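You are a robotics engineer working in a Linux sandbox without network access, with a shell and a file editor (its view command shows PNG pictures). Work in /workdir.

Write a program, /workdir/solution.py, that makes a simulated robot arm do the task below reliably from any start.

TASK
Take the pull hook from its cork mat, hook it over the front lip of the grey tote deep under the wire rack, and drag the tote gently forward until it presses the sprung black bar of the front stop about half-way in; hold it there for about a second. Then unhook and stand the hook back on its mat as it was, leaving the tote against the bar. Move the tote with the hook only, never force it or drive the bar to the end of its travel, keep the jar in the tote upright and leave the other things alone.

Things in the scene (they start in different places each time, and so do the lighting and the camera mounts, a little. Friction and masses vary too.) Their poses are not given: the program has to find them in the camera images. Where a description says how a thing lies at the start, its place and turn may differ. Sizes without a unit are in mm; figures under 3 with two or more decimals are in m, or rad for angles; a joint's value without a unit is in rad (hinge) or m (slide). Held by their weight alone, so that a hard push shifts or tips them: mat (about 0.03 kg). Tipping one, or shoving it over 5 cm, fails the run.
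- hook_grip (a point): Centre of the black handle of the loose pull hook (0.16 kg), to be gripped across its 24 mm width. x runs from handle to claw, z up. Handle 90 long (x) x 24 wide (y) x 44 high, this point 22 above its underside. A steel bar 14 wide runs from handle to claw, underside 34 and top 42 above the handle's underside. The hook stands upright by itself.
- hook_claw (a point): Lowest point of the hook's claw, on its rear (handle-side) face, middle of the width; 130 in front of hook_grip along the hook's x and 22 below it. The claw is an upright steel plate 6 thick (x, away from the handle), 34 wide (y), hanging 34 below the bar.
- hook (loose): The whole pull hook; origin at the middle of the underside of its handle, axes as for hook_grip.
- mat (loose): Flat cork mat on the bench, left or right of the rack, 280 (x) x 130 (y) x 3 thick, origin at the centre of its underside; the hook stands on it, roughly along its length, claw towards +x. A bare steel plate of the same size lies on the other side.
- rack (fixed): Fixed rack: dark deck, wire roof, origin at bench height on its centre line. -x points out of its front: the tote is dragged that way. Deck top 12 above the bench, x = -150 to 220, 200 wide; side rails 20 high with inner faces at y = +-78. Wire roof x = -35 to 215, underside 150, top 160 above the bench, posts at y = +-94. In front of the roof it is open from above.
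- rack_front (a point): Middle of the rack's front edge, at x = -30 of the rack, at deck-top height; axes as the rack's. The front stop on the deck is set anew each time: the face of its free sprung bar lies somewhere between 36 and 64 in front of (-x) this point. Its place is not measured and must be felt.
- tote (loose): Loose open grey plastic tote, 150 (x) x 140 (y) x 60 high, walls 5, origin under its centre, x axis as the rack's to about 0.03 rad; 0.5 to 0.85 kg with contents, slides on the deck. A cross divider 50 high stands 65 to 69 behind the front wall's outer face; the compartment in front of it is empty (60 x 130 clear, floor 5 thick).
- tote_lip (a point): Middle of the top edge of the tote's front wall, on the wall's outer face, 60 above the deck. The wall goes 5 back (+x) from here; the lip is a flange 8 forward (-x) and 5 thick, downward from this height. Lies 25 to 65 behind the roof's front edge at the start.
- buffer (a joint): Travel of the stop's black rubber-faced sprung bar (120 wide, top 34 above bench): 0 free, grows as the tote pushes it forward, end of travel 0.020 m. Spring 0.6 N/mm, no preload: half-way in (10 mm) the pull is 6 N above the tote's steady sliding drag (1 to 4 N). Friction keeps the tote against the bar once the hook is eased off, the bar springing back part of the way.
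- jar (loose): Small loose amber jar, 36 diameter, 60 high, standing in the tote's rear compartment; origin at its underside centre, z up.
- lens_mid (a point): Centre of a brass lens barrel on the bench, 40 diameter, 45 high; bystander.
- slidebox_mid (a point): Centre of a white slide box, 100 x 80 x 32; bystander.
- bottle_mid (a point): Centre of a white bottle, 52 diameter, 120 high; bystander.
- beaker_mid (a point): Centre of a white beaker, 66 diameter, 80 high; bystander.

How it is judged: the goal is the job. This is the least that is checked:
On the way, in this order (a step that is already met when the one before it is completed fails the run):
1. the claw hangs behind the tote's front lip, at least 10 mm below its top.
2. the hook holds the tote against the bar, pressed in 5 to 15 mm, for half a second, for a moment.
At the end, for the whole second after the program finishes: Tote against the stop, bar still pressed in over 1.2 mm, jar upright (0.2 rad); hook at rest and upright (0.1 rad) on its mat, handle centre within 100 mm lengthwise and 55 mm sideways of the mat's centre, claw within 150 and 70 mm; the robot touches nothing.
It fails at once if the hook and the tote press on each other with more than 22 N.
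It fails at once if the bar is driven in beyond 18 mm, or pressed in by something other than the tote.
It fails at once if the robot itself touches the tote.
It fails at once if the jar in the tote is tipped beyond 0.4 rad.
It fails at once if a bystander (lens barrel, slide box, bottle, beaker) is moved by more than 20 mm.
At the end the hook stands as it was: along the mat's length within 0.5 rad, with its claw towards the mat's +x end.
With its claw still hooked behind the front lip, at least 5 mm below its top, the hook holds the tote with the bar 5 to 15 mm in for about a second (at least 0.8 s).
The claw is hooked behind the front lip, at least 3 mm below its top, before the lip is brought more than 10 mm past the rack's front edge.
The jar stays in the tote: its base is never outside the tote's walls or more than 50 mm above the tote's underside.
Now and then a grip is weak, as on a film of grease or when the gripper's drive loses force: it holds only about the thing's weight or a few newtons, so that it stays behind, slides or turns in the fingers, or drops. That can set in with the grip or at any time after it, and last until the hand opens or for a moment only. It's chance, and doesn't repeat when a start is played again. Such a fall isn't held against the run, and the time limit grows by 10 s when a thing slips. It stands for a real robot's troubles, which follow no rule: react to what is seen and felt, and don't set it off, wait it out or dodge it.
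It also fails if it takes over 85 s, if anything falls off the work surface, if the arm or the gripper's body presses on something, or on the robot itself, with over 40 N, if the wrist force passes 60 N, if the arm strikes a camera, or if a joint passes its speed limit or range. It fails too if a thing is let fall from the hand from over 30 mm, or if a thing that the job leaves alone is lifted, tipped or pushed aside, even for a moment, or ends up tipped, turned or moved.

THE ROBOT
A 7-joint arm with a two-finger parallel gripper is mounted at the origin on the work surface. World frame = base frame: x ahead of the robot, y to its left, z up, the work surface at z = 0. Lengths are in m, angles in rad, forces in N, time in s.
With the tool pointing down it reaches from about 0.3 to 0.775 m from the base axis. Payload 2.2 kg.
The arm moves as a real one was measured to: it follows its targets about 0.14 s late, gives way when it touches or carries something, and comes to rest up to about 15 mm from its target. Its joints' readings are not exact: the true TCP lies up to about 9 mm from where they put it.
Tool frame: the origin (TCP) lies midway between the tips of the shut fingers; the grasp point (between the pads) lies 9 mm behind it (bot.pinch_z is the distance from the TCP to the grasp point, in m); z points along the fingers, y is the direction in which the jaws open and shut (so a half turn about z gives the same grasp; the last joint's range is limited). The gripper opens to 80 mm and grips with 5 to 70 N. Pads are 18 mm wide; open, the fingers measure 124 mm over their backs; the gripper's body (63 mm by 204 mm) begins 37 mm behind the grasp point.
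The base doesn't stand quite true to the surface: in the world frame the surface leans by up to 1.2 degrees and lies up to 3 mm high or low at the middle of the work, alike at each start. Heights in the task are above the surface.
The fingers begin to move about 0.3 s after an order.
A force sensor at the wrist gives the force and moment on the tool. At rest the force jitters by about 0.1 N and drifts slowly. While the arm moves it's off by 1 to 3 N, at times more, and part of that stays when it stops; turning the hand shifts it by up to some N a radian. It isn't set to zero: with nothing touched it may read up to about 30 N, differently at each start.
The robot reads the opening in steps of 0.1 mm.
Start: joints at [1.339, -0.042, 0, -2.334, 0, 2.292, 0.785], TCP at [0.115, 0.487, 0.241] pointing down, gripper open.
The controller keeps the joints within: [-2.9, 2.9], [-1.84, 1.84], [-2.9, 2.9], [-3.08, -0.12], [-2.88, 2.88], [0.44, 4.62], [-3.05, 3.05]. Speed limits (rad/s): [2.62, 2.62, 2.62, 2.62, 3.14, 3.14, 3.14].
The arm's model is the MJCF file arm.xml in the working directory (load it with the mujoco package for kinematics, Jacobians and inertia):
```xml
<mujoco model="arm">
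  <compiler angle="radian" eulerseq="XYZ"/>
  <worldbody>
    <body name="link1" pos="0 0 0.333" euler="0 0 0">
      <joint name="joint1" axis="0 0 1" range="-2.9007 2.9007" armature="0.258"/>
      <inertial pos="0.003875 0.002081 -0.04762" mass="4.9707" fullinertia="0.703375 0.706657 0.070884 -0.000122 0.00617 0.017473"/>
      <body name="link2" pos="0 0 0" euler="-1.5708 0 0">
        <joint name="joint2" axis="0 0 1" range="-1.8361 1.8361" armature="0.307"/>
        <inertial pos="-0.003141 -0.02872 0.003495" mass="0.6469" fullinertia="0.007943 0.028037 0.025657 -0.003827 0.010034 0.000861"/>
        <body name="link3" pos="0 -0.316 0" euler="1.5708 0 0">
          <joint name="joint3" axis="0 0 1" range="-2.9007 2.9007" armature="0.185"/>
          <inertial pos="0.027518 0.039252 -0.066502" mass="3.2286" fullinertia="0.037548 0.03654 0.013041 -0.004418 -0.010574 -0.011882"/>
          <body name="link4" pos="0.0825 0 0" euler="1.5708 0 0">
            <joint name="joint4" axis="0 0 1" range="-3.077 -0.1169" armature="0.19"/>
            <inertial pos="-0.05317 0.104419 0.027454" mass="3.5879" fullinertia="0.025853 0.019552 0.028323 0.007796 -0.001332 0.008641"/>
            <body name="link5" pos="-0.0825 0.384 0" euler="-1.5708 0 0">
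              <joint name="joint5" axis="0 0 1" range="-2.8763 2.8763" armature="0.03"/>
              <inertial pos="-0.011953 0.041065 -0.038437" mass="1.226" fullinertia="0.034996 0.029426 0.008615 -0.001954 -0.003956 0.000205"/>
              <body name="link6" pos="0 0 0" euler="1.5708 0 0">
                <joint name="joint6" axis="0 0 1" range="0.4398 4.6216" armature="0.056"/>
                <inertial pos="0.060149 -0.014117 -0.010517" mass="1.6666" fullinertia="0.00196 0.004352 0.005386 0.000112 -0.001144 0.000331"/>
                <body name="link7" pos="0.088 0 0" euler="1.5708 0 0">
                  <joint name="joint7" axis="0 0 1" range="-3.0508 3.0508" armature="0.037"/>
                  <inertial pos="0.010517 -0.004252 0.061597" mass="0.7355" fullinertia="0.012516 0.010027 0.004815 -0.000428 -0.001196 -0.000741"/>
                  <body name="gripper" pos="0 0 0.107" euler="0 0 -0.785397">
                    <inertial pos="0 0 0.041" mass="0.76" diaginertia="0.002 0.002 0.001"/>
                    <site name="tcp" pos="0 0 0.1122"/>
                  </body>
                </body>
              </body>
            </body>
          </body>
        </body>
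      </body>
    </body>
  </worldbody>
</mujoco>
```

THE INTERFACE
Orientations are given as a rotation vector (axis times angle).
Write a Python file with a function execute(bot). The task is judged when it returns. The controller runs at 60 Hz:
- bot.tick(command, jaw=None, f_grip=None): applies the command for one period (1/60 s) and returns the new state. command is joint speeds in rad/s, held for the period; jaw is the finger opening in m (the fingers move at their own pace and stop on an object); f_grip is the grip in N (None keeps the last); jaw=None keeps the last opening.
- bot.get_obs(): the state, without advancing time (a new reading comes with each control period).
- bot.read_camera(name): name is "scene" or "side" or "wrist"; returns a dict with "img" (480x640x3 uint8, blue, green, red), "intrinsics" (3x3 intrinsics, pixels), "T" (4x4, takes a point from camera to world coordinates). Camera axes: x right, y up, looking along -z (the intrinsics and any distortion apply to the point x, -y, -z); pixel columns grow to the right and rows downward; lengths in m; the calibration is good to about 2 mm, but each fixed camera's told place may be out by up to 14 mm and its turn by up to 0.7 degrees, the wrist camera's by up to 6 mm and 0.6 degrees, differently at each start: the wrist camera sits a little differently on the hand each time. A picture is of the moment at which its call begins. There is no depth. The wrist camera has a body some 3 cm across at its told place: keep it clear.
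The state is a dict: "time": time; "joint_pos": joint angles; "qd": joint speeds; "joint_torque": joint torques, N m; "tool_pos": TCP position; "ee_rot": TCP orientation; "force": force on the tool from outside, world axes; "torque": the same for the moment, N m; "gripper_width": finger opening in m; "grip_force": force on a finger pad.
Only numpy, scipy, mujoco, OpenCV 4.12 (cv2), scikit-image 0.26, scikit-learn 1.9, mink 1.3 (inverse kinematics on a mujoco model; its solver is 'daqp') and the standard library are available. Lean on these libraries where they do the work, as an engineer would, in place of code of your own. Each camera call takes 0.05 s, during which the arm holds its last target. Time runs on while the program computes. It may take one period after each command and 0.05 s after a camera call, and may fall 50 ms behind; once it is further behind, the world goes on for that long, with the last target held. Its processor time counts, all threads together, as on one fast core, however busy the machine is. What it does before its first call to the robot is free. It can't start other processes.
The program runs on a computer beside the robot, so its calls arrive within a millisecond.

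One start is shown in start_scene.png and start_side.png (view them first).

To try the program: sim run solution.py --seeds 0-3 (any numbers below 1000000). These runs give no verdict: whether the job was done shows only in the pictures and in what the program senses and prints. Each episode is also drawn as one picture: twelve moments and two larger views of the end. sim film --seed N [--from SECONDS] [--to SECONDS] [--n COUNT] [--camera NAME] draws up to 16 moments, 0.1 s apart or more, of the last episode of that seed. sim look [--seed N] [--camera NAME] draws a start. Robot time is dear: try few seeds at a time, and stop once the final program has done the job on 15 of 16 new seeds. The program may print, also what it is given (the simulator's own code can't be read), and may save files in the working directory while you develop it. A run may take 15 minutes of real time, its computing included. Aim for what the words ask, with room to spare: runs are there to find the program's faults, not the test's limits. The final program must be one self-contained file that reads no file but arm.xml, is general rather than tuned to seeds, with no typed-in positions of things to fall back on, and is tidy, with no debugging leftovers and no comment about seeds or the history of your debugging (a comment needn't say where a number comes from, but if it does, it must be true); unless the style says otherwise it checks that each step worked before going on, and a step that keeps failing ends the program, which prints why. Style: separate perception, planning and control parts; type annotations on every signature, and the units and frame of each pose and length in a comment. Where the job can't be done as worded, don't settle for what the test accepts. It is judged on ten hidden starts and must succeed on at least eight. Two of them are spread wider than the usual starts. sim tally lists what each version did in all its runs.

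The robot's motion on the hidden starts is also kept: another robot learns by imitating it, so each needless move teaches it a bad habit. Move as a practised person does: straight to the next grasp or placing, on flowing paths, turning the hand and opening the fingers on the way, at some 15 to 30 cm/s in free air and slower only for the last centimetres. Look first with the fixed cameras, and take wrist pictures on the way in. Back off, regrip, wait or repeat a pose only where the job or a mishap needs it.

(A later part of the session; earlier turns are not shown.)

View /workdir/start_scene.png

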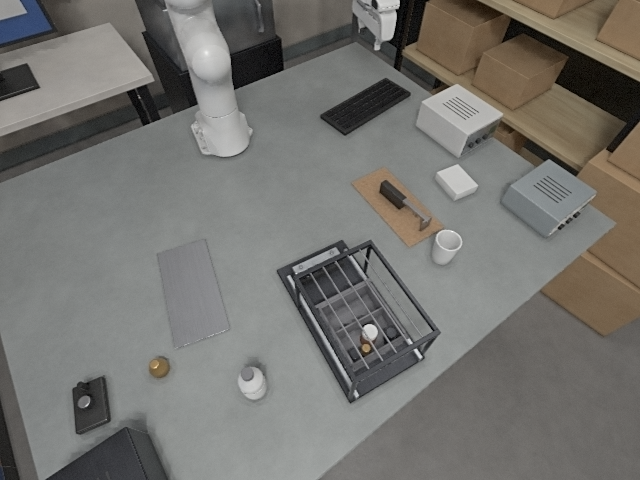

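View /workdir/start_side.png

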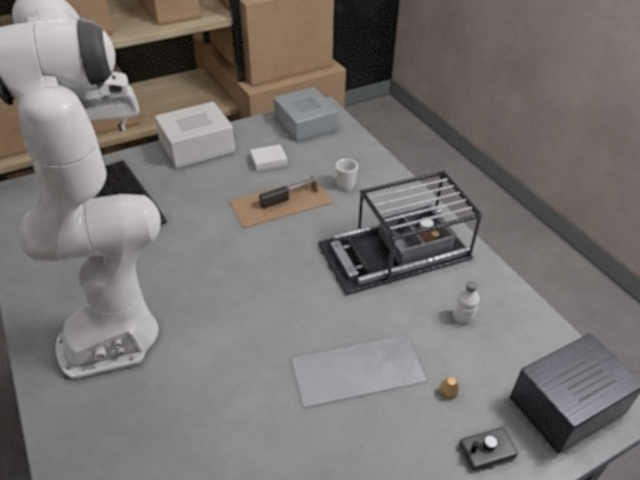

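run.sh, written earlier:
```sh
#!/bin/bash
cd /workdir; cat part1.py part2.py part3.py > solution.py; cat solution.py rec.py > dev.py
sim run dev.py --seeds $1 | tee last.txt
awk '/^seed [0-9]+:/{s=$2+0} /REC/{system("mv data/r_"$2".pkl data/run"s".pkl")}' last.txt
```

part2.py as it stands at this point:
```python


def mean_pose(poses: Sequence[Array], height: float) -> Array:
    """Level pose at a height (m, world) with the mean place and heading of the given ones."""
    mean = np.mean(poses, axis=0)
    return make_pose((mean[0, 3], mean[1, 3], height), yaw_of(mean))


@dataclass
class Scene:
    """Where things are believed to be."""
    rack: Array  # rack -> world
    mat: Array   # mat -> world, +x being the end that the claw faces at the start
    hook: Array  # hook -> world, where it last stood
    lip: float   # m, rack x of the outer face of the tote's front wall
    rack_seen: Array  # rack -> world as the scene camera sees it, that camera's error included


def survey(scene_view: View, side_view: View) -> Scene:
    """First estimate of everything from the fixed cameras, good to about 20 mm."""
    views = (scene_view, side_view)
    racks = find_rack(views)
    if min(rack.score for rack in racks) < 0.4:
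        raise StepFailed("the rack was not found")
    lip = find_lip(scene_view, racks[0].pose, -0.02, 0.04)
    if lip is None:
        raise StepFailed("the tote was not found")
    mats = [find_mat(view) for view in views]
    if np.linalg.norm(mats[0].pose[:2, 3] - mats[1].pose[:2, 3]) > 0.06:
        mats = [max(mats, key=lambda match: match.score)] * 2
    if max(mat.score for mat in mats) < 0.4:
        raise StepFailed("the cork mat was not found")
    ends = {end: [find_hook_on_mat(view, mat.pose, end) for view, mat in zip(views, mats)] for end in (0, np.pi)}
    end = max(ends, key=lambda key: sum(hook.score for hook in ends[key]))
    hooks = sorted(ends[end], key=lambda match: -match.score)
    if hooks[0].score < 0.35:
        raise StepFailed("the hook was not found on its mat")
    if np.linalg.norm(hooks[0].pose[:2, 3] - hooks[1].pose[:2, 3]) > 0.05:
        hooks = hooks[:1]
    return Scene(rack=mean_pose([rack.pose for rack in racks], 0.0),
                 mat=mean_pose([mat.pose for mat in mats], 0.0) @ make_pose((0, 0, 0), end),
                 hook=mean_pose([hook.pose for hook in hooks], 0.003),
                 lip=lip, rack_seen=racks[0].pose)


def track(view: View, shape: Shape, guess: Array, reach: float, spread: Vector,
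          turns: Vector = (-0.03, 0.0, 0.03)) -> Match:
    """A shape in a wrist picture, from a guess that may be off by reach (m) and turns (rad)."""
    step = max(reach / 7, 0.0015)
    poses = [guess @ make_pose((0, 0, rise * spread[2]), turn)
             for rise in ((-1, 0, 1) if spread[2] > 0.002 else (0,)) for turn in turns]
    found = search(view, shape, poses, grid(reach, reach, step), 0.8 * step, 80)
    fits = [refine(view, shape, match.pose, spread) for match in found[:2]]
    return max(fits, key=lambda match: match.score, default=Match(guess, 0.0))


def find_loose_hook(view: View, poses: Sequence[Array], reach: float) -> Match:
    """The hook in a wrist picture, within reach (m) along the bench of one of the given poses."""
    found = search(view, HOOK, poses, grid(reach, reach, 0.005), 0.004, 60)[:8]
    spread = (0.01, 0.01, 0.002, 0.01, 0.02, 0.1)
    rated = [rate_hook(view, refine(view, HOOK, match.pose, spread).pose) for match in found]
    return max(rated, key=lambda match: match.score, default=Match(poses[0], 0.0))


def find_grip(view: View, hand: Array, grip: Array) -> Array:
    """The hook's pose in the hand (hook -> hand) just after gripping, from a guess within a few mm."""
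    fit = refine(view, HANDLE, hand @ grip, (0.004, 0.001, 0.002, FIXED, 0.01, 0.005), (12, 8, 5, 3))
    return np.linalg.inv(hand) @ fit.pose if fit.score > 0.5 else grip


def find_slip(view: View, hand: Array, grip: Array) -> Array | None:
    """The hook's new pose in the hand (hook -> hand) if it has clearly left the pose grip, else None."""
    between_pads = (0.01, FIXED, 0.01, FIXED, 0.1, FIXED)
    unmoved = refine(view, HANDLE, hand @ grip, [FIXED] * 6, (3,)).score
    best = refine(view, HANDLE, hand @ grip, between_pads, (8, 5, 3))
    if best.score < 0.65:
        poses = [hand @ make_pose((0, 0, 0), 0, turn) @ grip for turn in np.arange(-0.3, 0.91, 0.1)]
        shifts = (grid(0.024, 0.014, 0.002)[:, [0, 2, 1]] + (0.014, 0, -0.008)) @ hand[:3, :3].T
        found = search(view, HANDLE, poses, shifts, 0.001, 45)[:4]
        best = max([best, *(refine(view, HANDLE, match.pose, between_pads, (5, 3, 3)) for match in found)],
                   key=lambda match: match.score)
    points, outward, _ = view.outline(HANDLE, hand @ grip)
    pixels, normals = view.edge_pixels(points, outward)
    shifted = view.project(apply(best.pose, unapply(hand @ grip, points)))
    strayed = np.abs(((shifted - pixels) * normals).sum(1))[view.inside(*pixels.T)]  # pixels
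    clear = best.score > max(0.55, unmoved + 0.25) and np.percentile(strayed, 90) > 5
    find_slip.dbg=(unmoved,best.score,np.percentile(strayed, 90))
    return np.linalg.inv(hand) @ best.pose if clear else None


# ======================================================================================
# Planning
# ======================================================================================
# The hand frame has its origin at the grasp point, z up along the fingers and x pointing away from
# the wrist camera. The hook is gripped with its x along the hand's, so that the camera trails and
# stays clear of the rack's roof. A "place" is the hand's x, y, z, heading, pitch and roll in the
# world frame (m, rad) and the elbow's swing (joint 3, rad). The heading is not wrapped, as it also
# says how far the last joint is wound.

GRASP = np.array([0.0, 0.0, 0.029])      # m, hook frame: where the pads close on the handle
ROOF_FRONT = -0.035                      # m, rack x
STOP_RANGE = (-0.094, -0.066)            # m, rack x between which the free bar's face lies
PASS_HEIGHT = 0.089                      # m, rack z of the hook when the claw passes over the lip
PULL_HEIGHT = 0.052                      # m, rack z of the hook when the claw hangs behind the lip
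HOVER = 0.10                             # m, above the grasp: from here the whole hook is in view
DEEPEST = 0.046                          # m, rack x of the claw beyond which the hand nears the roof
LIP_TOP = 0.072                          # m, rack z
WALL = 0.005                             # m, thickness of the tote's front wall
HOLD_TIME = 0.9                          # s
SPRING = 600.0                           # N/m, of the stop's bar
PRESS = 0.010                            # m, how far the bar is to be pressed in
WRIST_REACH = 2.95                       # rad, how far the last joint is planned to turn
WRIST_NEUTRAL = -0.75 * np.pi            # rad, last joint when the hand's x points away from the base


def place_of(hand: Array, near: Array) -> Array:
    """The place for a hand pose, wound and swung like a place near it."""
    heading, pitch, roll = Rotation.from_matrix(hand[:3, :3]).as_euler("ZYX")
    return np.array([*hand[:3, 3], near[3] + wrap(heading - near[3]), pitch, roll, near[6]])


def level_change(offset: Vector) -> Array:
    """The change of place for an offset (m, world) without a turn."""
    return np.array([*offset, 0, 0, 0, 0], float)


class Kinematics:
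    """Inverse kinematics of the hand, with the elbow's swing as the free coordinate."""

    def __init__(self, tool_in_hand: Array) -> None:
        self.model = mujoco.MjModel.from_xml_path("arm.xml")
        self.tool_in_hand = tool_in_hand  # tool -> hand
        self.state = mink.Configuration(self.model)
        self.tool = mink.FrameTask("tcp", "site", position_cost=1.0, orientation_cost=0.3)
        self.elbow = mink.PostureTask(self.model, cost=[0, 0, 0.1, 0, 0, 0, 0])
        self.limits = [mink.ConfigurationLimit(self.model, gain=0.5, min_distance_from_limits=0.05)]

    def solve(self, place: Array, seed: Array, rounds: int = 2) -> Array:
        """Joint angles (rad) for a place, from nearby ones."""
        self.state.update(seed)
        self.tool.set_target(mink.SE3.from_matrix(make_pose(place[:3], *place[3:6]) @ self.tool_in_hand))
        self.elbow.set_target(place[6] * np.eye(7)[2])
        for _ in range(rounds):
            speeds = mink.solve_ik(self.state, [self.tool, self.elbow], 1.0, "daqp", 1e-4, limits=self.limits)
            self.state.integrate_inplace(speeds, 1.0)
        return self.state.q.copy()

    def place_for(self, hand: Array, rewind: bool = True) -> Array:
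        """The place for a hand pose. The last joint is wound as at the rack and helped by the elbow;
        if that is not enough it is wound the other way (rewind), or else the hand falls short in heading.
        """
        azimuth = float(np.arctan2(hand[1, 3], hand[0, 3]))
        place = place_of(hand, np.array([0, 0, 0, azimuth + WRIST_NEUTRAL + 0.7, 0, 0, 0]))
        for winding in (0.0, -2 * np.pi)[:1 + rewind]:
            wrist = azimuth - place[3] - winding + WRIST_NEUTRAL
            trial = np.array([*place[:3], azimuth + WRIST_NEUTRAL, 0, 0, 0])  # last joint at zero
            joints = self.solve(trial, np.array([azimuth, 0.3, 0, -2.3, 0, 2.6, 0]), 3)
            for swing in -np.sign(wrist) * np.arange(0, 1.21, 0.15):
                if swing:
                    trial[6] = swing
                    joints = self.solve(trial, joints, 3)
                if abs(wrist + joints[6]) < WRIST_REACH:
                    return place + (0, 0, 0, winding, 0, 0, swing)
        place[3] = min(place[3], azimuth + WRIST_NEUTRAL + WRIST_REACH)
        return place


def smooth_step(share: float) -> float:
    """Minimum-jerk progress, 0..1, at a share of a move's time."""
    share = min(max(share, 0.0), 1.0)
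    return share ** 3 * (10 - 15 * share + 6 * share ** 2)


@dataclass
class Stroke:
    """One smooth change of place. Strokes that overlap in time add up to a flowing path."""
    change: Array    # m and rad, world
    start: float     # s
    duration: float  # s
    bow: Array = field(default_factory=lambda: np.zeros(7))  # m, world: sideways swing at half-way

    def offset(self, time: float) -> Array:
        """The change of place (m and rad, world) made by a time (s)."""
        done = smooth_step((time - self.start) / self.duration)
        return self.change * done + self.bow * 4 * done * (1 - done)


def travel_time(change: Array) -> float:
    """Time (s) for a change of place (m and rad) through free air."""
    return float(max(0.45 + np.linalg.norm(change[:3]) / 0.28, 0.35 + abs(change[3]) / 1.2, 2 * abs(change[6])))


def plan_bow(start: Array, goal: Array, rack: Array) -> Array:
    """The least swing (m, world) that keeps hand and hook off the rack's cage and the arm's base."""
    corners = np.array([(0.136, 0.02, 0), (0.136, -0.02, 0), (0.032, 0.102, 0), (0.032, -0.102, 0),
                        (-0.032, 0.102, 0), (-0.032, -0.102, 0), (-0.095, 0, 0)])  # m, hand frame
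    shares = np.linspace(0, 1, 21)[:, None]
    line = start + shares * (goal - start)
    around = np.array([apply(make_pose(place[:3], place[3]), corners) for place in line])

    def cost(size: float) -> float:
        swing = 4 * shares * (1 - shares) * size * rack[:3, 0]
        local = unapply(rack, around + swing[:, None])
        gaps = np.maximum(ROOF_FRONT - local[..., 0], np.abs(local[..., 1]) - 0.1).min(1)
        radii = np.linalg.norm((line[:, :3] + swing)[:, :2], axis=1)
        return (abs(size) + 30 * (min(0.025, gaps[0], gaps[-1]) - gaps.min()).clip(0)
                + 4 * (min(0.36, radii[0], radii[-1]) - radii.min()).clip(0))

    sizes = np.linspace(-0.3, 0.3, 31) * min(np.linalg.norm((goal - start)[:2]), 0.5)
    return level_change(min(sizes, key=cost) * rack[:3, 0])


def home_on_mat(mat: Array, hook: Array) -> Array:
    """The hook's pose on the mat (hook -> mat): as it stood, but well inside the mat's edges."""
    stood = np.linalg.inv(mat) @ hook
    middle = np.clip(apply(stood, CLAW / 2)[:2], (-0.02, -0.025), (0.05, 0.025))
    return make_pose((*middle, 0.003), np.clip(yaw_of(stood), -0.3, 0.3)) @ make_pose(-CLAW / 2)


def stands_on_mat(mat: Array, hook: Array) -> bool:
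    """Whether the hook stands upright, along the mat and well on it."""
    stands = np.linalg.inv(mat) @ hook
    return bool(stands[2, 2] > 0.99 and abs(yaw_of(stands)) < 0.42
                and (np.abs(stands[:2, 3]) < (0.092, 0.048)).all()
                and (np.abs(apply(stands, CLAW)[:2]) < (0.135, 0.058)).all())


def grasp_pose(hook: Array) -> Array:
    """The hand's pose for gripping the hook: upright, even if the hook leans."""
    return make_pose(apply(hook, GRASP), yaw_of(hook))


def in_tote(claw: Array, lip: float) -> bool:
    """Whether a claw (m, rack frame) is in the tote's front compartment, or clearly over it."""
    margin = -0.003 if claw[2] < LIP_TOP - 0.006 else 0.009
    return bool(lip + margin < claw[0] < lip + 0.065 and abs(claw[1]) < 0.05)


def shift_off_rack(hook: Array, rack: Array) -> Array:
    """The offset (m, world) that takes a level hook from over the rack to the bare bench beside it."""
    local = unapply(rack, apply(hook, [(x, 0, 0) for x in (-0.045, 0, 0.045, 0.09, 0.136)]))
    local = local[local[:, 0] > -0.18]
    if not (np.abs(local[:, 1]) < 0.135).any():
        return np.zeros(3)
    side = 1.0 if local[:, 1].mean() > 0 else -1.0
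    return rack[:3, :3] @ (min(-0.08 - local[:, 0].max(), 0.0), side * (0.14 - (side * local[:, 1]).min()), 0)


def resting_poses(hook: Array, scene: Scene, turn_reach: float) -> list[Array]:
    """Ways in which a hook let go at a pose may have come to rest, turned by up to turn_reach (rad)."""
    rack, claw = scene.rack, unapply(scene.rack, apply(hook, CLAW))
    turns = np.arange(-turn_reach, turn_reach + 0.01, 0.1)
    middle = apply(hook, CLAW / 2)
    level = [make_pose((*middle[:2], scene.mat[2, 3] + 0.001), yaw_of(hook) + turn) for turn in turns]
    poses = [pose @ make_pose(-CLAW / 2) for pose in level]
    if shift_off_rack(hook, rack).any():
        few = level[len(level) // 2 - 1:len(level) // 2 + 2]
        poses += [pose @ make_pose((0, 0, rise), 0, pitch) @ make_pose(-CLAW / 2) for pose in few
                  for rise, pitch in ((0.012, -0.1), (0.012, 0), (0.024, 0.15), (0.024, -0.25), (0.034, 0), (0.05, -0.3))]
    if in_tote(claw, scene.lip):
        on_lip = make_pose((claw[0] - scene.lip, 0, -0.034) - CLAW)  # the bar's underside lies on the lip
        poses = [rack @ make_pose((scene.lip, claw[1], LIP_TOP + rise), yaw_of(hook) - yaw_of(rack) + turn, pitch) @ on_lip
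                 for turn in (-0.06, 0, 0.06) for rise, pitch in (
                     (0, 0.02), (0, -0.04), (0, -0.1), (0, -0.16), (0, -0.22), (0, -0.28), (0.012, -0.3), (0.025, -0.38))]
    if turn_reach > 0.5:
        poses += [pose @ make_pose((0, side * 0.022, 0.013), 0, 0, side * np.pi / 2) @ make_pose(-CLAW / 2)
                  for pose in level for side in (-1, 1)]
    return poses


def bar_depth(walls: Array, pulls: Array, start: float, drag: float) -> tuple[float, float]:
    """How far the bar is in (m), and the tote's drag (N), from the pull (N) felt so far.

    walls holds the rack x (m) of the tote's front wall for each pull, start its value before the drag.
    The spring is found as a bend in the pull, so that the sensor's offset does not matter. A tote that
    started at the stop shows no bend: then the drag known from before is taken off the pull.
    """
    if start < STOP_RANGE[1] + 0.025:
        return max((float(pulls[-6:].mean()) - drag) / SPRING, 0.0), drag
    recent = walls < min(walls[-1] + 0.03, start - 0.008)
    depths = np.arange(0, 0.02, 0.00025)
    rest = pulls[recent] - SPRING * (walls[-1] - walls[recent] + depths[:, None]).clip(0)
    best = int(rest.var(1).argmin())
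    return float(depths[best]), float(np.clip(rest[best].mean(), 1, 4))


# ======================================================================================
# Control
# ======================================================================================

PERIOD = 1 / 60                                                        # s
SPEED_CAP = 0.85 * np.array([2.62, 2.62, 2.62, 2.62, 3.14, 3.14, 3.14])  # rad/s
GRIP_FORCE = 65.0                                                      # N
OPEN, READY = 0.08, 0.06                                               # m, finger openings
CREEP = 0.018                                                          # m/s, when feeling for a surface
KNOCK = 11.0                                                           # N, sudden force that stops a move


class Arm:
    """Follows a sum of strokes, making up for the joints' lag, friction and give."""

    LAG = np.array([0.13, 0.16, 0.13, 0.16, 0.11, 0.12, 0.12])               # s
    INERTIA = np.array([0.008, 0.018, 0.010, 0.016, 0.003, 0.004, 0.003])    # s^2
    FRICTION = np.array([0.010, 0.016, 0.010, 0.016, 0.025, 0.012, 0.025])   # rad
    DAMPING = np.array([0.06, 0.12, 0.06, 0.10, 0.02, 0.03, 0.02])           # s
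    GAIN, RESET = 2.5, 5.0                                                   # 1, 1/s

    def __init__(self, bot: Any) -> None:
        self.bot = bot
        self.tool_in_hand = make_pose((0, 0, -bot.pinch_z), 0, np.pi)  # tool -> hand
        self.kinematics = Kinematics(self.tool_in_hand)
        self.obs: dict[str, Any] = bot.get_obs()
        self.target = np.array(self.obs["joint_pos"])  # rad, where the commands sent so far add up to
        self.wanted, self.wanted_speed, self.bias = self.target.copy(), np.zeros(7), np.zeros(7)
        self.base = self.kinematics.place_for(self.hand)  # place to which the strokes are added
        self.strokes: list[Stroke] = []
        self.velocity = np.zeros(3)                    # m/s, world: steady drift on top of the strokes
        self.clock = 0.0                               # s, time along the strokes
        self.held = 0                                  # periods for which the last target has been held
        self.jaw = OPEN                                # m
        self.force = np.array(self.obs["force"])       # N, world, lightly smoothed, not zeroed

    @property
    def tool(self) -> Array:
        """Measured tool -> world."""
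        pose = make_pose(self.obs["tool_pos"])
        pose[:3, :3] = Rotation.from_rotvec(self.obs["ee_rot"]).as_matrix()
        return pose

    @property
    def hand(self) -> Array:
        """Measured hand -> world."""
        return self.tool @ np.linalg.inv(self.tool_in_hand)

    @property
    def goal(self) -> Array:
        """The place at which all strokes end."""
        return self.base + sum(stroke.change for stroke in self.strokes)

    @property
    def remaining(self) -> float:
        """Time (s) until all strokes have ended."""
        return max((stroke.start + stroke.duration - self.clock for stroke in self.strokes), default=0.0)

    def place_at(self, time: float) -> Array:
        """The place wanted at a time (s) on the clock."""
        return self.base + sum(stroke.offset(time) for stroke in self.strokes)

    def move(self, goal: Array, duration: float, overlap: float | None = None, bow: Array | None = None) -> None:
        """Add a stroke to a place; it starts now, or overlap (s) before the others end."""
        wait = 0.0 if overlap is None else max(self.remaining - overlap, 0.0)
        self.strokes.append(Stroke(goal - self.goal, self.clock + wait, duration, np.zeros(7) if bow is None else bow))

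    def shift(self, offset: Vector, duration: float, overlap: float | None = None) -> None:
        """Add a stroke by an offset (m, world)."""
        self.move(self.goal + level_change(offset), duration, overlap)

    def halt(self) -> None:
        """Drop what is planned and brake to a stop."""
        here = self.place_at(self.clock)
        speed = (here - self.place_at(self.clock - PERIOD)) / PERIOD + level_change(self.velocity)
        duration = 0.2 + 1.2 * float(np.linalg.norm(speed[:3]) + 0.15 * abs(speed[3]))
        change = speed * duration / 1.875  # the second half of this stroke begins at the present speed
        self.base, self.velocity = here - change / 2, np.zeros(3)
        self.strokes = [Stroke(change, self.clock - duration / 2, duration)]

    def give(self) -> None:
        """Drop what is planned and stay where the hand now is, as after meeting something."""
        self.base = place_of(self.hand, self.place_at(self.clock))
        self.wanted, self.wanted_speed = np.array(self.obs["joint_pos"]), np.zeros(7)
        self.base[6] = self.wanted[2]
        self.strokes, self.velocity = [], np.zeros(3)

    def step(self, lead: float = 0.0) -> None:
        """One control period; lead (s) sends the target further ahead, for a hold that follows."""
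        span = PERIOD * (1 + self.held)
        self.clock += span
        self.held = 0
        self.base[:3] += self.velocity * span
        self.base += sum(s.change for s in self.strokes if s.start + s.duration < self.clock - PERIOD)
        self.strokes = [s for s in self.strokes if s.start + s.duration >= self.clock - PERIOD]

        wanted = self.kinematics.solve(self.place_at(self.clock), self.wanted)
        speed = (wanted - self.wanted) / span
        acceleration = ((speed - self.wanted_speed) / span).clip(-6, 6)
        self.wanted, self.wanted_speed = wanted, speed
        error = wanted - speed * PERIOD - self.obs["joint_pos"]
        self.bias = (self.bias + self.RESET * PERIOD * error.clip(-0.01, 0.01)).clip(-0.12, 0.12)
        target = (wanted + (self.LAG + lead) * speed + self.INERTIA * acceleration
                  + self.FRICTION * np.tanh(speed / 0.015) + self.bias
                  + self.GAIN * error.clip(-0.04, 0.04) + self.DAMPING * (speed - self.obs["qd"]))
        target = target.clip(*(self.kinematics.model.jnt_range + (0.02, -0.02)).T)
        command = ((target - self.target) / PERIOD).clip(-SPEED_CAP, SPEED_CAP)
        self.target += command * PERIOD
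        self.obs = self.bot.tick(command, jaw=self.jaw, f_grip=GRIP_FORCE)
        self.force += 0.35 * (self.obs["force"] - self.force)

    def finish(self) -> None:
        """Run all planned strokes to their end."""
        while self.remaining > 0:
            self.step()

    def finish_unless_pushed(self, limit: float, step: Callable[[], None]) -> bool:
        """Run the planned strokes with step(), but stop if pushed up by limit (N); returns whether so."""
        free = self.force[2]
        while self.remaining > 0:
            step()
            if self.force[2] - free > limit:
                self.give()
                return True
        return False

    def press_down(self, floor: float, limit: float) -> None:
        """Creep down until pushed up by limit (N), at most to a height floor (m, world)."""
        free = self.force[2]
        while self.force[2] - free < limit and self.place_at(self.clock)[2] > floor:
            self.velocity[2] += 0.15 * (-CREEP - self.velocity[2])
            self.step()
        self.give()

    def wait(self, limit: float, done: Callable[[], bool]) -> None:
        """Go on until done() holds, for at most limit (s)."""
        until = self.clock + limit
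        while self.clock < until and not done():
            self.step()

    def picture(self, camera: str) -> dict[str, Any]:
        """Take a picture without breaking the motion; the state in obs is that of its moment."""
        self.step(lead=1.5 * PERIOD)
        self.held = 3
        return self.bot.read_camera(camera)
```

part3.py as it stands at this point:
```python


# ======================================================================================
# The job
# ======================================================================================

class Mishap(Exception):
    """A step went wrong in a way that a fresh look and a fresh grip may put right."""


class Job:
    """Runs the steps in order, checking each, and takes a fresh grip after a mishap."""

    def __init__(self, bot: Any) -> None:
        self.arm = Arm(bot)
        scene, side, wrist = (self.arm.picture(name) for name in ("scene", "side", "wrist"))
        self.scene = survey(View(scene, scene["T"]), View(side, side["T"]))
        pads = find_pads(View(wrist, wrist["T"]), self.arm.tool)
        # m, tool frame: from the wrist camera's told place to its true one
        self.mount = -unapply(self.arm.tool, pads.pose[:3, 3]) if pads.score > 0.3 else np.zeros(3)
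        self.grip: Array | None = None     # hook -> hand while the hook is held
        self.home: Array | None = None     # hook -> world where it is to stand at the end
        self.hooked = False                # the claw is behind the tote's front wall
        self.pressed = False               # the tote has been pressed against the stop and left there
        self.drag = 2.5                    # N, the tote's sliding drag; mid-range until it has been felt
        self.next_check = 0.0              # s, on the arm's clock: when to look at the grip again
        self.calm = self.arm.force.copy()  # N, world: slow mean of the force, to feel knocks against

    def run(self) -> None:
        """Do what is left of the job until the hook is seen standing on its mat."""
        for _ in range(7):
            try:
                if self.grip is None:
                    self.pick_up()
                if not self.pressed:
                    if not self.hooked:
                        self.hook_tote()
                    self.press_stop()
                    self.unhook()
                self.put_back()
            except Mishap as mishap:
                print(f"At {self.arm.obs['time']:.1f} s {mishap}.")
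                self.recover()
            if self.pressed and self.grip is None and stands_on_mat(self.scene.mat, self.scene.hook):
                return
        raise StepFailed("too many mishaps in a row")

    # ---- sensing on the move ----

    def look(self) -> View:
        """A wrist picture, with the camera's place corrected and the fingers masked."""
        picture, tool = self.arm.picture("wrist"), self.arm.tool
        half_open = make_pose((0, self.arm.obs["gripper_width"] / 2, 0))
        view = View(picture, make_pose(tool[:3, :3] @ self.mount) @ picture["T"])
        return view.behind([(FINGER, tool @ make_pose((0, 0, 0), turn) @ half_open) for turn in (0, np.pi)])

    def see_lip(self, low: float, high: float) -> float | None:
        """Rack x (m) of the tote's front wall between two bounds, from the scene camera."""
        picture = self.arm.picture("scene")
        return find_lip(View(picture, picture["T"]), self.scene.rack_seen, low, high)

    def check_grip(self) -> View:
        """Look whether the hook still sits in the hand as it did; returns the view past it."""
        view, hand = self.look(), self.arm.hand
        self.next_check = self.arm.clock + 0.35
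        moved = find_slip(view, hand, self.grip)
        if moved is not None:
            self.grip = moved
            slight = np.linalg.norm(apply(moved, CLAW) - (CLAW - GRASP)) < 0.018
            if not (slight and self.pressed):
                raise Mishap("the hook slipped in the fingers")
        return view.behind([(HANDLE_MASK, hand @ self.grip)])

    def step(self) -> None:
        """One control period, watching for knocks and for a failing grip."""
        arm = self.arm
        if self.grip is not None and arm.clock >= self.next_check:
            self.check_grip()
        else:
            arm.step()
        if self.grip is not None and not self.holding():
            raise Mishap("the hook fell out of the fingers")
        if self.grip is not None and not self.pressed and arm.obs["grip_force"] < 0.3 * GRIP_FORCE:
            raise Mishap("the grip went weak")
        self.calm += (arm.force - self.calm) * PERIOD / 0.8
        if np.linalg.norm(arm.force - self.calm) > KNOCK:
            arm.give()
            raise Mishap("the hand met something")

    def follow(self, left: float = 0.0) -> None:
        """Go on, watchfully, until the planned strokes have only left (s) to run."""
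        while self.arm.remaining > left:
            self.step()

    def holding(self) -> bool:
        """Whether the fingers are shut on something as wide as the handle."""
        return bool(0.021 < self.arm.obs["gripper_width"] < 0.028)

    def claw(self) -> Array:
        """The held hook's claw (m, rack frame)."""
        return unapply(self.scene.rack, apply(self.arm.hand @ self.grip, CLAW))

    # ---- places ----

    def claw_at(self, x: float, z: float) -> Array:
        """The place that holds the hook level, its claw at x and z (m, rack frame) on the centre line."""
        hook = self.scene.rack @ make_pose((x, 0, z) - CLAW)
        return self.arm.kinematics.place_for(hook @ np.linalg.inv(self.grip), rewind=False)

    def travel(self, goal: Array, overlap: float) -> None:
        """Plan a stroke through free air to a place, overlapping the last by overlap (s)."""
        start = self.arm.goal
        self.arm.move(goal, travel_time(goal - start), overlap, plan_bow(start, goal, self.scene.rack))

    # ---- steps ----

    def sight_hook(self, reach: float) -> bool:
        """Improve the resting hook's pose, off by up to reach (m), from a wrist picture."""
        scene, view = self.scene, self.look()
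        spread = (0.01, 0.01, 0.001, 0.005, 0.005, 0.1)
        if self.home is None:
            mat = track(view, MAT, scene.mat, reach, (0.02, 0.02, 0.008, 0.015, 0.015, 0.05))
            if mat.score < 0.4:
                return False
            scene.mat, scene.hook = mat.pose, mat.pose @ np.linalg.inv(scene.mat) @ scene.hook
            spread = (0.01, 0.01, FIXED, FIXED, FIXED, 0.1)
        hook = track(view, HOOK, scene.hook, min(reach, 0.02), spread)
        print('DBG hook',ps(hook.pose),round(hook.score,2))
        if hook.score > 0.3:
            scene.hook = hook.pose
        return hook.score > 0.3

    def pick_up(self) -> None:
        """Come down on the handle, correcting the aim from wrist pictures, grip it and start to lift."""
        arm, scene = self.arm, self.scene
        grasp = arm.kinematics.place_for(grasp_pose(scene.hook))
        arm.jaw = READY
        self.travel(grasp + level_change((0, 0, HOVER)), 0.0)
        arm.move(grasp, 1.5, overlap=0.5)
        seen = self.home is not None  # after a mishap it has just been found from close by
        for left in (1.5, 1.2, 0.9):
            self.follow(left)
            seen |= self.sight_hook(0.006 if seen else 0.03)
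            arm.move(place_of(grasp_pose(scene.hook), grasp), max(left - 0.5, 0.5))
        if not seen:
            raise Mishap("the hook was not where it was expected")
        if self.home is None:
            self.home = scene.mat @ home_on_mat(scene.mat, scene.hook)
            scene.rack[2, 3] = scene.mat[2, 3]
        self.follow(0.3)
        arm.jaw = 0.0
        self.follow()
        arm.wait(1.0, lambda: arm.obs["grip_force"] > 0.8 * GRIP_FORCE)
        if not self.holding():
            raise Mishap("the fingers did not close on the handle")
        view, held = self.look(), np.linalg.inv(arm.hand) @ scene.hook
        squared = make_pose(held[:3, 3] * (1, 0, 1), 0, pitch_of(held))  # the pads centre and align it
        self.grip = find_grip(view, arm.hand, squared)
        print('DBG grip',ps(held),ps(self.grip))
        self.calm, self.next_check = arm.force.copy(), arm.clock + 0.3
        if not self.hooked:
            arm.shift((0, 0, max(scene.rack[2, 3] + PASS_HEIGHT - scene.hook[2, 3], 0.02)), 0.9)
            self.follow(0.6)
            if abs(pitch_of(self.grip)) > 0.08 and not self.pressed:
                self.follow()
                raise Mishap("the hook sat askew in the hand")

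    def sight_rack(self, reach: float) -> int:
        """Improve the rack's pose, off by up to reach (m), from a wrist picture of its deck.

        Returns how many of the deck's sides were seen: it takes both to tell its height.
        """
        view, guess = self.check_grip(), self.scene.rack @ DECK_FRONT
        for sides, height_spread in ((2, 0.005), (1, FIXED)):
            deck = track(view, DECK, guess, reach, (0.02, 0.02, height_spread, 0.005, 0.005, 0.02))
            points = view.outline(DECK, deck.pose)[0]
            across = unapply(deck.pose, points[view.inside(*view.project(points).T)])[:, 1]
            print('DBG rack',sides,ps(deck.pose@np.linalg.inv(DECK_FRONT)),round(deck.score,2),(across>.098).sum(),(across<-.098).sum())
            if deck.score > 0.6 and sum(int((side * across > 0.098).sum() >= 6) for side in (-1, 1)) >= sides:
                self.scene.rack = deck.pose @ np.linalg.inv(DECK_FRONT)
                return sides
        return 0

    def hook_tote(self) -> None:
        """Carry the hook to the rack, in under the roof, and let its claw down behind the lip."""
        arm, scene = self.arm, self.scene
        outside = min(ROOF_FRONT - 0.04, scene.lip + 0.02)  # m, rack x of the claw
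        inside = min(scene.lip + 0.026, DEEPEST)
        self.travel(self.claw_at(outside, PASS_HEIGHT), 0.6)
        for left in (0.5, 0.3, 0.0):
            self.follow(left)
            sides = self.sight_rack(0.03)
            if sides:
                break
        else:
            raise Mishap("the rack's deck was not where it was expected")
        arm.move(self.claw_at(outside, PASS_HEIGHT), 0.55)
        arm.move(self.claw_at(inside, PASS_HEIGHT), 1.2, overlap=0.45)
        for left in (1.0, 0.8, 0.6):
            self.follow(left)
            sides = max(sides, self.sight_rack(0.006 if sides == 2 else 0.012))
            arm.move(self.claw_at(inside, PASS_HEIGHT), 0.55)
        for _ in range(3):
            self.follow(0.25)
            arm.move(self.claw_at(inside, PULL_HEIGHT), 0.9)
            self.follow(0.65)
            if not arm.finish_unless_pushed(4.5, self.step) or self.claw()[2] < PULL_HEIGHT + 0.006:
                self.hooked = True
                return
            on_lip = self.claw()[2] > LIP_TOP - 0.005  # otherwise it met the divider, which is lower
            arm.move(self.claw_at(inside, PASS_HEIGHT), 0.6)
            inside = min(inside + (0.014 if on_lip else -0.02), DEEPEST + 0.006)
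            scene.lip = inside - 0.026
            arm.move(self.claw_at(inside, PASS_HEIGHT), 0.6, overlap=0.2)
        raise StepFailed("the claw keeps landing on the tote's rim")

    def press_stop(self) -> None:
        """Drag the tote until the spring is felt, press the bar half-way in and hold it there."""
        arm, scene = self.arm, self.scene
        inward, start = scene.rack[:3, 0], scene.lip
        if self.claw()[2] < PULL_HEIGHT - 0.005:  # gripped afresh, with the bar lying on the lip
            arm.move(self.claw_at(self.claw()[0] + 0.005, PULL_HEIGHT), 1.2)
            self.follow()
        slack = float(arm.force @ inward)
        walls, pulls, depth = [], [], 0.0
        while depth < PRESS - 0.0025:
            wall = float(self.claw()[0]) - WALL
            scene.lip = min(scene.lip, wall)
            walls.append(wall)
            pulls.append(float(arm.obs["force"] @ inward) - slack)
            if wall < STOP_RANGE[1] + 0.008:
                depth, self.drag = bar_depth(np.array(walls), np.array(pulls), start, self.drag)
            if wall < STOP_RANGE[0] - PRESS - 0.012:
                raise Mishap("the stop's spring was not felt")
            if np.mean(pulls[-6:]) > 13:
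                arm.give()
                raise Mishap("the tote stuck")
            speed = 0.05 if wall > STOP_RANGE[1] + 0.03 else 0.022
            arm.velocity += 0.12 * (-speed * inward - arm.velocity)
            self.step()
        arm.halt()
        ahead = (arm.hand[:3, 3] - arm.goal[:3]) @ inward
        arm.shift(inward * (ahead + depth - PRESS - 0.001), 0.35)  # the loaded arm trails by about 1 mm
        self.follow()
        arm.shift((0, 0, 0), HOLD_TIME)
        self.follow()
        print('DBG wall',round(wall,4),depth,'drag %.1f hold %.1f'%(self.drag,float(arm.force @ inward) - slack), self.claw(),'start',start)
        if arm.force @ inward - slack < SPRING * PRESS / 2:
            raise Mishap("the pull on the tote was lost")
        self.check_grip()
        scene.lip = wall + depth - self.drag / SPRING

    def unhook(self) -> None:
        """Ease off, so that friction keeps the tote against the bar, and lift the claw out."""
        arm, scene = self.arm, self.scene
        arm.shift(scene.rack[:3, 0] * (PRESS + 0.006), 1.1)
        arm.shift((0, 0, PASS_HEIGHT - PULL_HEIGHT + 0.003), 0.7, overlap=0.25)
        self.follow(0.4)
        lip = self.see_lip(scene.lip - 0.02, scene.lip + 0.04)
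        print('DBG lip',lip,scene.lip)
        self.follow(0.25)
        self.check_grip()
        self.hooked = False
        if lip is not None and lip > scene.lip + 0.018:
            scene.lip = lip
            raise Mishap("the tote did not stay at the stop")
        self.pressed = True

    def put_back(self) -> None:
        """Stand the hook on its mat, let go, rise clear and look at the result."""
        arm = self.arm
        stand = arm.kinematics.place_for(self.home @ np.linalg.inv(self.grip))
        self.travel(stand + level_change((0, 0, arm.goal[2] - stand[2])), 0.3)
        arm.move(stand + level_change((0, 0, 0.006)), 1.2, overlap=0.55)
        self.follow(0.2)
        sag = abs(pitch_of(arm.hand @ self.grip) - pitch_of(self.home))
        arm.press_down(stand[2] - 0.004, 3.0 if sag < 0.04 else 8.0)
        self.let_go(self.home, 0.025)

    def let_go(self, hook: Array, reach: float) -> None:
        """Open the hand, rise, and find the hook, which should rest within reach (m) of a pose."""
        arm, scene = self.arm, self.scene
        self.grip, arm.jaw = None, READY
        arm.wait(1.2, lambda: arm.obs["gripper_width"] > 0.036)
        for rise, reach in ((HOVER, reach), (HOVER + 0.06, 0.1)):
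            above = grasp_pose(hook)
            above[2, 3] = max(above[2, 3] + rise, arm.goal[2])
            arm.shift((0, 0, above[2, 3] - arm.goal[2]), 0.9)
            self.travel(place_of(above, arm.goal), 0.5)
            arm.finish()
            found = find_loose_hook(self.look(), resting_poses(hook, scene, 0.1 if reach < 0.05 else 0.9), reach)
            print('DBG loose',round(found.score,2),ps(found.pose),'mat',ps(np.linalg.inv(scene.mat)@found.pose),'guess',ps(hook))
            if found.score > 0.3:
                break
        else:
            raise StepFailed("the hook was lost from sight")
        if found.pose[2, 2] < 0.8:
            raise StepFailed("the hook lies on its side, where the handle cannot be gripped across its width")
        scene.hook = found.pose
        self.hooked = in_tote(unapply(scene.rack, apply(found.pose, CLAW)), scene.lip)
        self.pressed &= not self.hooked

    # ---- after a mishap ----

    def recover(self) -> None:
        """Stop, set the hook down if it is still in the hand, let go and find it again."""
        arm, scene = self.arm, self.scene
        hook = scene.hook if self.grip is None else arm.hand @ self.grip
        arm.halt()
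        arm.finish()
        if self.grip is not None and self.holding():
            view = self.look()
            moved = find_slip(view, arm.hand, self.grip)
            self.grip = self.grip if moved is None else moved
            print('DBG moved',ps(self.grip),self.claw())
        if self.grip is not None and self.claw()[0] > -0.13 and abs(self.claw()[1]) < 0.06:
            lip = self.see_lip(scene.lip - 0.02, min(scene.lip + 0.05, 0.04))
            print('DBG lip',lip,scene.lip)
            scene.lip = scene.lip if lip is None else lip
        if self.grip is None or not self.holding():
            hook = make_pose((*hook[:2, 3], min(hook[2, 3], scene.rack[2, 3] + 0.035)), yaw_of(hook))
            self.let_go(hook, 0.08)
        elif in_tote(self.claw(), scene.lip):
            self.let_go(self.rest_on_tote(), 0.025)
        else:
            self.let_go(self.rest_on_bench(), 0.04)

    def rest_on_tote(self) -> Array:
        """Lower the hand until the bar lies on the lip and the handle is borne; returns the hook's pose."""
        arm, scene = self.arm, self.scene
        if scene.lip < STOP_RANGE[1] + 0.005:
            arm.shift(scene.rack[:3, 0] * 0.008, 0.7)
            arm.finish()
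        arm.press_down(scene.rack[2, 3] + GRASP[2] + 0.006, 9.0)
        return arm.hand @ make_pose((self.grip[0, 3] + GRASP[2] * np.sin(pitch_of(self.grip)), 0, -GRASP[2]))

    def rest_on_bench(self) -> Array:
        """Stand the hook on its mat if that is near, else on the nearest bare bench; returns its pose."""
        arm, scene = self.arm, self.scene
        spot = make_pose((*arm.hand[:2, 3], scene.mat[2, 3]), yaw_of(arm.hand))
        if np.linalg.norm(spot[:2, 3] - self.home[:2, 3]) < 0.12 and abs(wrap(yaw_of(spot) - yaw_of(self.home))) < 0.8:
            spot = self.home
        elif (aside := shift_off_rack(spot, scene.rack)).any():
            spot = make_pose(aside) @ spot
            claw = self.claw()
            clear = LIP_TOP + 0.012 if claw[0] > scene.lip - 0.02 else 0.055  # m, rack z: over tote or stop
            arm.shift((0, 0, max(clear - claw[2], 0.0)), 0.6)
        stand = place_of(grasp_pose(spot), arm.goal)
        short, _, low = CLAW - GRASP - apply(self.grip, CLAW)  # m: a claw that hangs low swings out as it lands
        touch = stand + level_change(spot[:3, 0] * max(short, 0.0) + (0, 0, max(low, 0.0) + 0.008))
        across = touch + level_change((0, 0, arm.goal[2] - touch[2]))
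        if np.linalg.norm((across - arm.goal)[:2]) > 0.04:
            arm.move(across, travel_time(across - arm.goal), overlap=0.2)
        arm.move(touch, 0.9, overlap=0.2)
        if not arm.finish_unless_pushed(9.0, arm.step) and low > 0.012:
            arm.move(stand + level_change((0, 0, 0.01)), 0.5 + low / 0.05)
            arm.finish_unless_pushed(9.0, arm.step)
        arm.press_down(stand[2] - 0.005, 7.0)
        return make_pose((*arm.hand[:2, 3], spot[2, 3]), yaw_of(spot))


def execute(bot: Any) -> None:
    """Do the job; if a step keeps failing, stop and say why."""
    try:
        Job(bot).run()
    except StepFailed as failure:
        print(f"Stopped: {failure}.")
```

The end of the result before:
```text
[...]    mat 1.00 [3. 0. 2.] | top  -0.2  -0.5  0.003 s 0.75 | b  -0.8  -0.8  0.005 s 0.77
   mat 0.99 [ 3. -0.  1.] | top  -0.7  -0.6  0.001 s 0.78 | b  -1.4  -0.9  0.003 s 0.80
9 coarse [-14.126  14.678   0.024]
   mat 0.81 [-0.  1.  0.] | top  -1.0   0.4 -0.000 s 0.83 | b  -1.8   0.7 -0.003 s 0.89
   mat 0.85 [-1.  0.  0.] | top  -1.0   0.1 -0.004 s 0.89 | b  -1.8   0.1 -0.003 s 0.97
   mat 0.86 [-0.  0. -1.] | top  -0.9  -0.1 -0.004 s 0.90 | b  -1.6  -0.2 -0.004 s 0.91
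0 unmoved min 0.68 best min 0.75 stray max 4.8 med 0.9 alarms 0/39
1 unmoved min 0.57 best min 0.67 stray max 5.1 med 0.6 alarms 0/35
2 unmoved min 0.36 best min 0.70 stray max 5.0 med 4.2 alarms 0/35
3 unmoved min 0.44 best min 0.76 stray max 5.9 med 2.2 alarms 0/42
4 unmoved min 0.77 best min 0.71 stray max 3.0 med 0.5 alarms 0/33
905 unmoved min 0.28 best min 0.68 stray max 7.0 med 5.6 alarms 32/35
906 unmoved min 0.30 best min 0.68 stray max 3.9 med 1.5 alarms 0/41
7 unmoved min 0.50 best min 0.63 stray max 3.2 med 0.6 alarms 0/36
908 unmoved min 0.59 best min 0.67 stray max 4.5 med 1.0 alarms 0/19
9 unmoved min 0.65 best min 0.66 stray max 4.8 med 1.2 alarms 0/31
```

```bash
cd /workdir; python - <<'E'
def rep(a,b):
    global s
    assert a in s,a
    s=s.replace(a,b)
s=open('part2.py').read()
a=s.index('def find_loose_hook');b=s.index('def find_grip')
s=s[:a]+'''def find_loose_hook(view: View, poses: Sequence[Array], reach: float) -> Match:
    """The upright hook in a wrist picture, within reach (m) along the bench of one of the given poses."""
    found = search(view, HOOK_TOP, poses, grid(reach, reach, 0.004), 0.003, 70)[:8]
    fits = [refine(view, HOOK_TOP, match.pose, (0.01, 0.01, 0.001, 0.01, 0.006, 0.1)) for match in found]
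    rated = [Match(fit.pose, (fit.score + match.score) / 2) for fit, match in zip(fits, found)]
    return max(rated, key=lambda match: match.score, default=Match(poses[0], 0.0))


'''+s[b:]
rep('''    if turn_reach > 0.5:
        poses += [pose @ make_pose((0, side * 0.022, 0.013), 0, 0, side * np.pi / 2) @ make_pose(-CLAW / 2)
                  for pose in level for side in (-1, 1)]
''','')
rep("turns = np.arange(-turn_reach, turn_reach + 0.01, 0.1)","turns = np.arange(-round(turn_reach / 0.06), round(turn_reach / 0.06) + 1) * 0.06")
rep("scene.mat[2, 3] + 0.001","scene.mat[2, 3] + 0.002")
rep("np.percentile(strayed, 90) > 5","np.percentile(strayed, 90) > 5.5")
open('part2.py','w').write(s)
s=open('part3.py').read()
rep("track(view, HOOK, scene.hook, min(reach, 0.02), spread)","track(view, HOOK_TOP, scene.hook, min(reach, 0.018), spread, np.linspace(-3, 3, 7) * reach)")
rep('''        if hook.score > 0.3:
            scene.hook = hook.pose
        return hook.score > 0.3''','''        if hook.score > 0.55:
            scene.hook = hook.pose
        return hook.score > 0.55''')
rep('''            slight = np.linalg.norm(apply(moved, CLAW) - (CLAW - GRASP)) < 0.018
            if not (slight and self.pressed):
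''','''            slide, _, sink = apply(moved, CLAW) - self.claw_in_hand
            print('DBG slip',ps(moved),find_slip.dbg,self.arm.obs['time'])
            if abs(slide) > 0.006 or abs(sink) > 0.015:  # a slight slip is only allowed for
''')
rep("        print('DBG grip'","        self.claw_in_hand = apply(self.grip, CLAW)\n        print('DBG grip'")
rep("        self.home: Array | None","        self.claw_in_hand = CLAW - GRASP   # m, hand frame: the claw as last gripped\n        self.home: Array | None")
rep("            if found.score > 0.3:","            if found.score > 0.5:")
rep('''            raise StepFailed("the hook was lost from sight")
        if found.pose[2, 2] < 0.8:
            raise StepFailed("the hook lies on its side, where the handle cannot be gripped across its width")
''','''            raise StepFailed("the hook is not to be seen standing upright; it may have fallen over")
''')
open('part3.py','w').write(s)
E
cat > inject.json <<'E'
{"61b4be":["hook_tote",0.0,"weak",99],"9eb819":["press_stop",1.0,"weak",99],"2859a8":["hook_tote",0.3,0.03,0.3],"bbda2e":["put_back",0.7,0.03,0.3],"cf216b":["hook_tote",2.3,0.03,0.3]}
E
./run.sh 1-4,9 | grep -v -E "drawn|DBG (rack|hook)"
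```

```text
seed 1: ran (19.06 s, 0.31 s of it while the program computed)
  peaks (forces smoothed over 0.04 s; joint_speed as a share of its limit): {'wrist_N': 7.93, 'joint_speed': 0.79}
  printed:
    DBG grip [ -0.062  -0.347 -29.162   0.001  -0.004  -0.003] [  0.2    -0.464 -28.9     0.002  -0.004  -0.   ]
    DBG slip [  4.703  -0.454 -29.696   0.002  -0.015  -0.   ] (0.25609755516052246, 0.9549772143363953, np.float64(12.112033851758444)) 11.425
    DBG wall -0.0963 0.0075 drag 4.0 hold 7.3 [-0.09   0.     0.052] start 0.012999999999999963
    DBG lip -0.09445167759612116 -0.09545167759612118
    INJ ['hook_tote', 0.0, 'weak', 99] 4.1-16.2
    DBG loose 0.73 [402.74  231.31    8.907  -0.173  -0.001  -0.001] mat [-28.778   2.079   2.177  -0.099   0.002   0.001] guess [401.504 231.012   9.727  -0.174  -0.003  -0.002]
    REC 61b4be
seed 2: ran (34.43 s, 1.41 s of it while the program computed)
  peaks (forces smoothed over 0.04 s; joint_speed as a share of its limit): {'wrist_N': 16.65, 'joint_speed': 0.75}
  printed:
    DBG grip [  0.234  -0.176 -29.052  -0.001   0.001   0.001] [ -0.41   -0.3   -28.815   0.001   0.002  -0.   ]
    DBG slip [  3.247  -0.298 -33.039   0.001   0.001  -0.   ] (0.10910477489233017, 0.9038305282592773, np.float64(8.542563559857168)) 8.525
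    DBG slip [  8.04   -0.294 -33.359   0.001  -0.029  -0.   ] (0.26833391189575195, 0.9468953609466553, np.float64(11.54262177189751)) 11.0917
    At 11.1 s the hook slipped in the fingers.
    DBG moved [  8.04   -0.294 -33.359   0.001  -0.029  -0.   ] [-0.083 -0.     0.052]
    DBG lip -0.08645162758637243 -0.09045162758637233
    INJ ['press_stop', 1.0, 'weak', 99] 8.1-13.9
    DBG loose 0.62 [448.386  99.139  12.073  -0.131  -0.3     0.002] mat [  28.296 -339.95     7.991   -0.028   -0.301    0.002] guess [436.173  99.256  17.69   -0.126  -0.006   0.001]
    At 16.8 s the fingers did not close on the handle.
    DBG loose 0.5 [420.66  102.356  10.381  -0.126  -0.22   -0.003] mat [   0.388 -339.6      6.273   -0.023   -0.221   -0.003] guess [447.692  98.77   12.815  -0.136   0.      0.   ]
    At 19.5 s the fingers did not close on the handle.
    DBG loose 0.47 [415.275 102.157  11.969  -0.106  -0.1    -0.003] mat [  -4.948 -340.35     7.856   -0.003   -0.101   -0.003] guess [420.66  102.356  10.381  -0.126   0.      0.   ]
    DBG loose 0.67 [443.923  99.504  14.586  -0.129  -0.251   0.001] mat [  23.818 -340.044   10.5     -0.026   -0.252    0.   ] guess [420.66  102.356  10.381  -0.126   0.      0.   ]
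    At 23.6 s the fingers did not close on the handle.
    DBG loose 0.61 [439.168  98.927  16.355  -0.114  -0.161  -0.003] mat [  19.145 -341.105   12.265   -0.01    -0.162   -0.003] guess [443.062  98.899  14.456  -0.128   0.      0.   ]
    At 26.3 s the fingers did not close on the handle.
    DBG loose 0.61 [439.781  98.786  15.763  -0.113  -0.161   0.001] mat [  19.77  -341.183   11.674   -0.01    -0.162    0.   ] guess [438.878  98.447  16.548  -0.108   0.      0.   ]
    At 29.0 s the fingers did not close on the handle.
    DBG loose 0.6 [445.08   97.869  13.441  -0.127  -0.3     0.006] mat [  25.138 -341.552    9.357   -0.024   -0.301    0.005] guess [439.246  98.379  15.829  -0.109   0.      0.   ]
    At 31.6 s the fingers did not close on the handle.
    DBG loose 0.62 [444.508  97.347  14.246  -0.125  -0.3    -0.001] mat [  24.621 -342.129   10.162   -0.022   -0.301   -0.001] guess [444.819  97.54   13.399  -0.129   0.      0.   ]
    Stopped: too many mishaps in a row.
    REC 9eb819
seed 3: ran (33.1 s, 1.18 s of it while the program computed)
  peaks (forces smoothed over 0.04 s; joint_speed as a share of its limit): {'wrist_N': 27.92, 'joint_speed': 0.66}
  printed:
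    DBG grip [  0.488   0.294 -29.022   0.002  -0.003   0.002] [  1.407  -0.874 -28.662   0.      0.001  -0.   ]
    INJ ['hook_tote', 2.3, 0.03, 0.3] 8.0-8.4
    At 8.5 s the hook fell out of the fingers.
    DBG lip 0.020999999999999873 0.021999999999999926
    DBG loose 0.46 [510.005 -16.744  14.188   0.326  -0.     -0.   ] mat [-107.334 -329.127    2.804   -2.747   -0.003    0.   ] guess [454.448 -68.965  43.348   0.035   0.      0.   ]
    DBG loose 0.51 [514.57   -1.593  14.103   0.005   0.     -0.001] mat [-110.854 -344.555    2.751   -3.068   -0.003    0.   ] guess [454.448 -68.965  43.348   0.035   0.      0.   ]
    At 13.3 s the hand met something.
    DBG loose 0.6 [447.829 -56.921  14.188   0.167  -0.      0.001] mat [ -48.047 -284.799    2.578   -2.906   -0.003    0.001] guess [514.57   -1.593  14.103   0.005   0.      0.   ]
    DBG grip [ -0.222  -0.015 -29.241  -0.001   0.      0.001] [ -0.222  -0.    -29.241   0.      0.      0.   ]
    DBG slip [ -0.007   0.    -29.355  -0.     -0.085   0.   ] (0.25801882147789, 0.7208590507507324, np.float64(6.059332174146316)) 17.1333
    DBG wall -0.1025 0.008 drag 4.0 hold 10.2 [-0.1   -0.     0.053] start 0.020999999999999873
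    DBG lip -0.09817903976578585 -0.10117903976578575
    DBG loose 0.79 [ 464.399 -318.489   14.064   -2.908   -0.002    0.001] mat [-82.439 -24.973   2.173   0.302   0.001   0.001] guess [ 463.962 -319.887   14.894   -2.91    -0.003    0.001]
    REC cf216b
seed 4: ran (23.32 s, 0.38 s of it while the program computed)
  peaks (forces smoothed over 0.04 s; joint_speed as a share of its limit): {'wrist_N': 9.08, 'joint_speed': 0.84}
  printed:
    DBG grip [  0.182  -0.534 -29.072  -0.001  -0.003   0.   ] [  0.285  -0.513 -28.365   0.003  -0.002  -0.   ]
    INJ ['hook_tote', 0.3, 0.03, 0.3] 4.4-4.7
    At 4.8 s the hook fell out of the fingers.
    DBG loose 0.58 [470.95  146.09    5.642  -0.103   0.     -0.   ] mat [ -78.993 -110.128    1.914   -0.135    0.002   -0.001] guess [475.7   150.534  38.928  -0.027   0.      0.   ]
    DBG grip [ -0.583  -0.121 -29.512   0.      0.001  -0.001] [ -0.217  -0.538 -29.392   0.002   0.001   0.   ]
    DBG wall -0.0869 0.0075 drag 3.3 hold 8.6 [-0.084 -0.     0.052] start 0.024999999999999988
    DBG lip -0.08283502076626739 -0.08483502076626731
    DBG loose 0.76 [486.927 278.352   6.194   0.081  -0.002  -0.001] mat [-58.736  21.547   2.364   0.048  -0.     -0.002] guess [486.261 278.661   6.828   0.08   -0.002   0.   ]
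    REC 2859a8
seed 9: ran (17.97 s, 0.9 s of it while the program computed)
  peaks (forces smoothed over 0.04 s; joint_speed as a share of its limit): {'wrist_N': 9.67, 'joint_speed': 0.82}
  printed:
    DBG grip [ -0.212  -0.517 -29.088  -0.001   0.003   0.003] [  0.595  -0.149 -28.794  -0.001   0.005  -0.   ]
    DBG wall -0.0834 0.0075 drag 3.8 hold 8.9 [-0.081 -0.     0.052] start -0.005000000000000008
    DBG lip -0.0812325667459575 -0.0822325667459575
    INJ ['put_back', 0.7, 0.03, 0.3] 13.9-14.3
    At 14.3 s the hook fell out of the fingers.
    DBG loose 0.72 [428.853 272.543   7.209   0.311  -0.     -0.001] mat [-35.457 -10.99    1.779   0.243  -0.004  -0.003] guess [427.373 251.972  40.136   0.356   0.      0.   ]
    REC bbda2e
5 run
```

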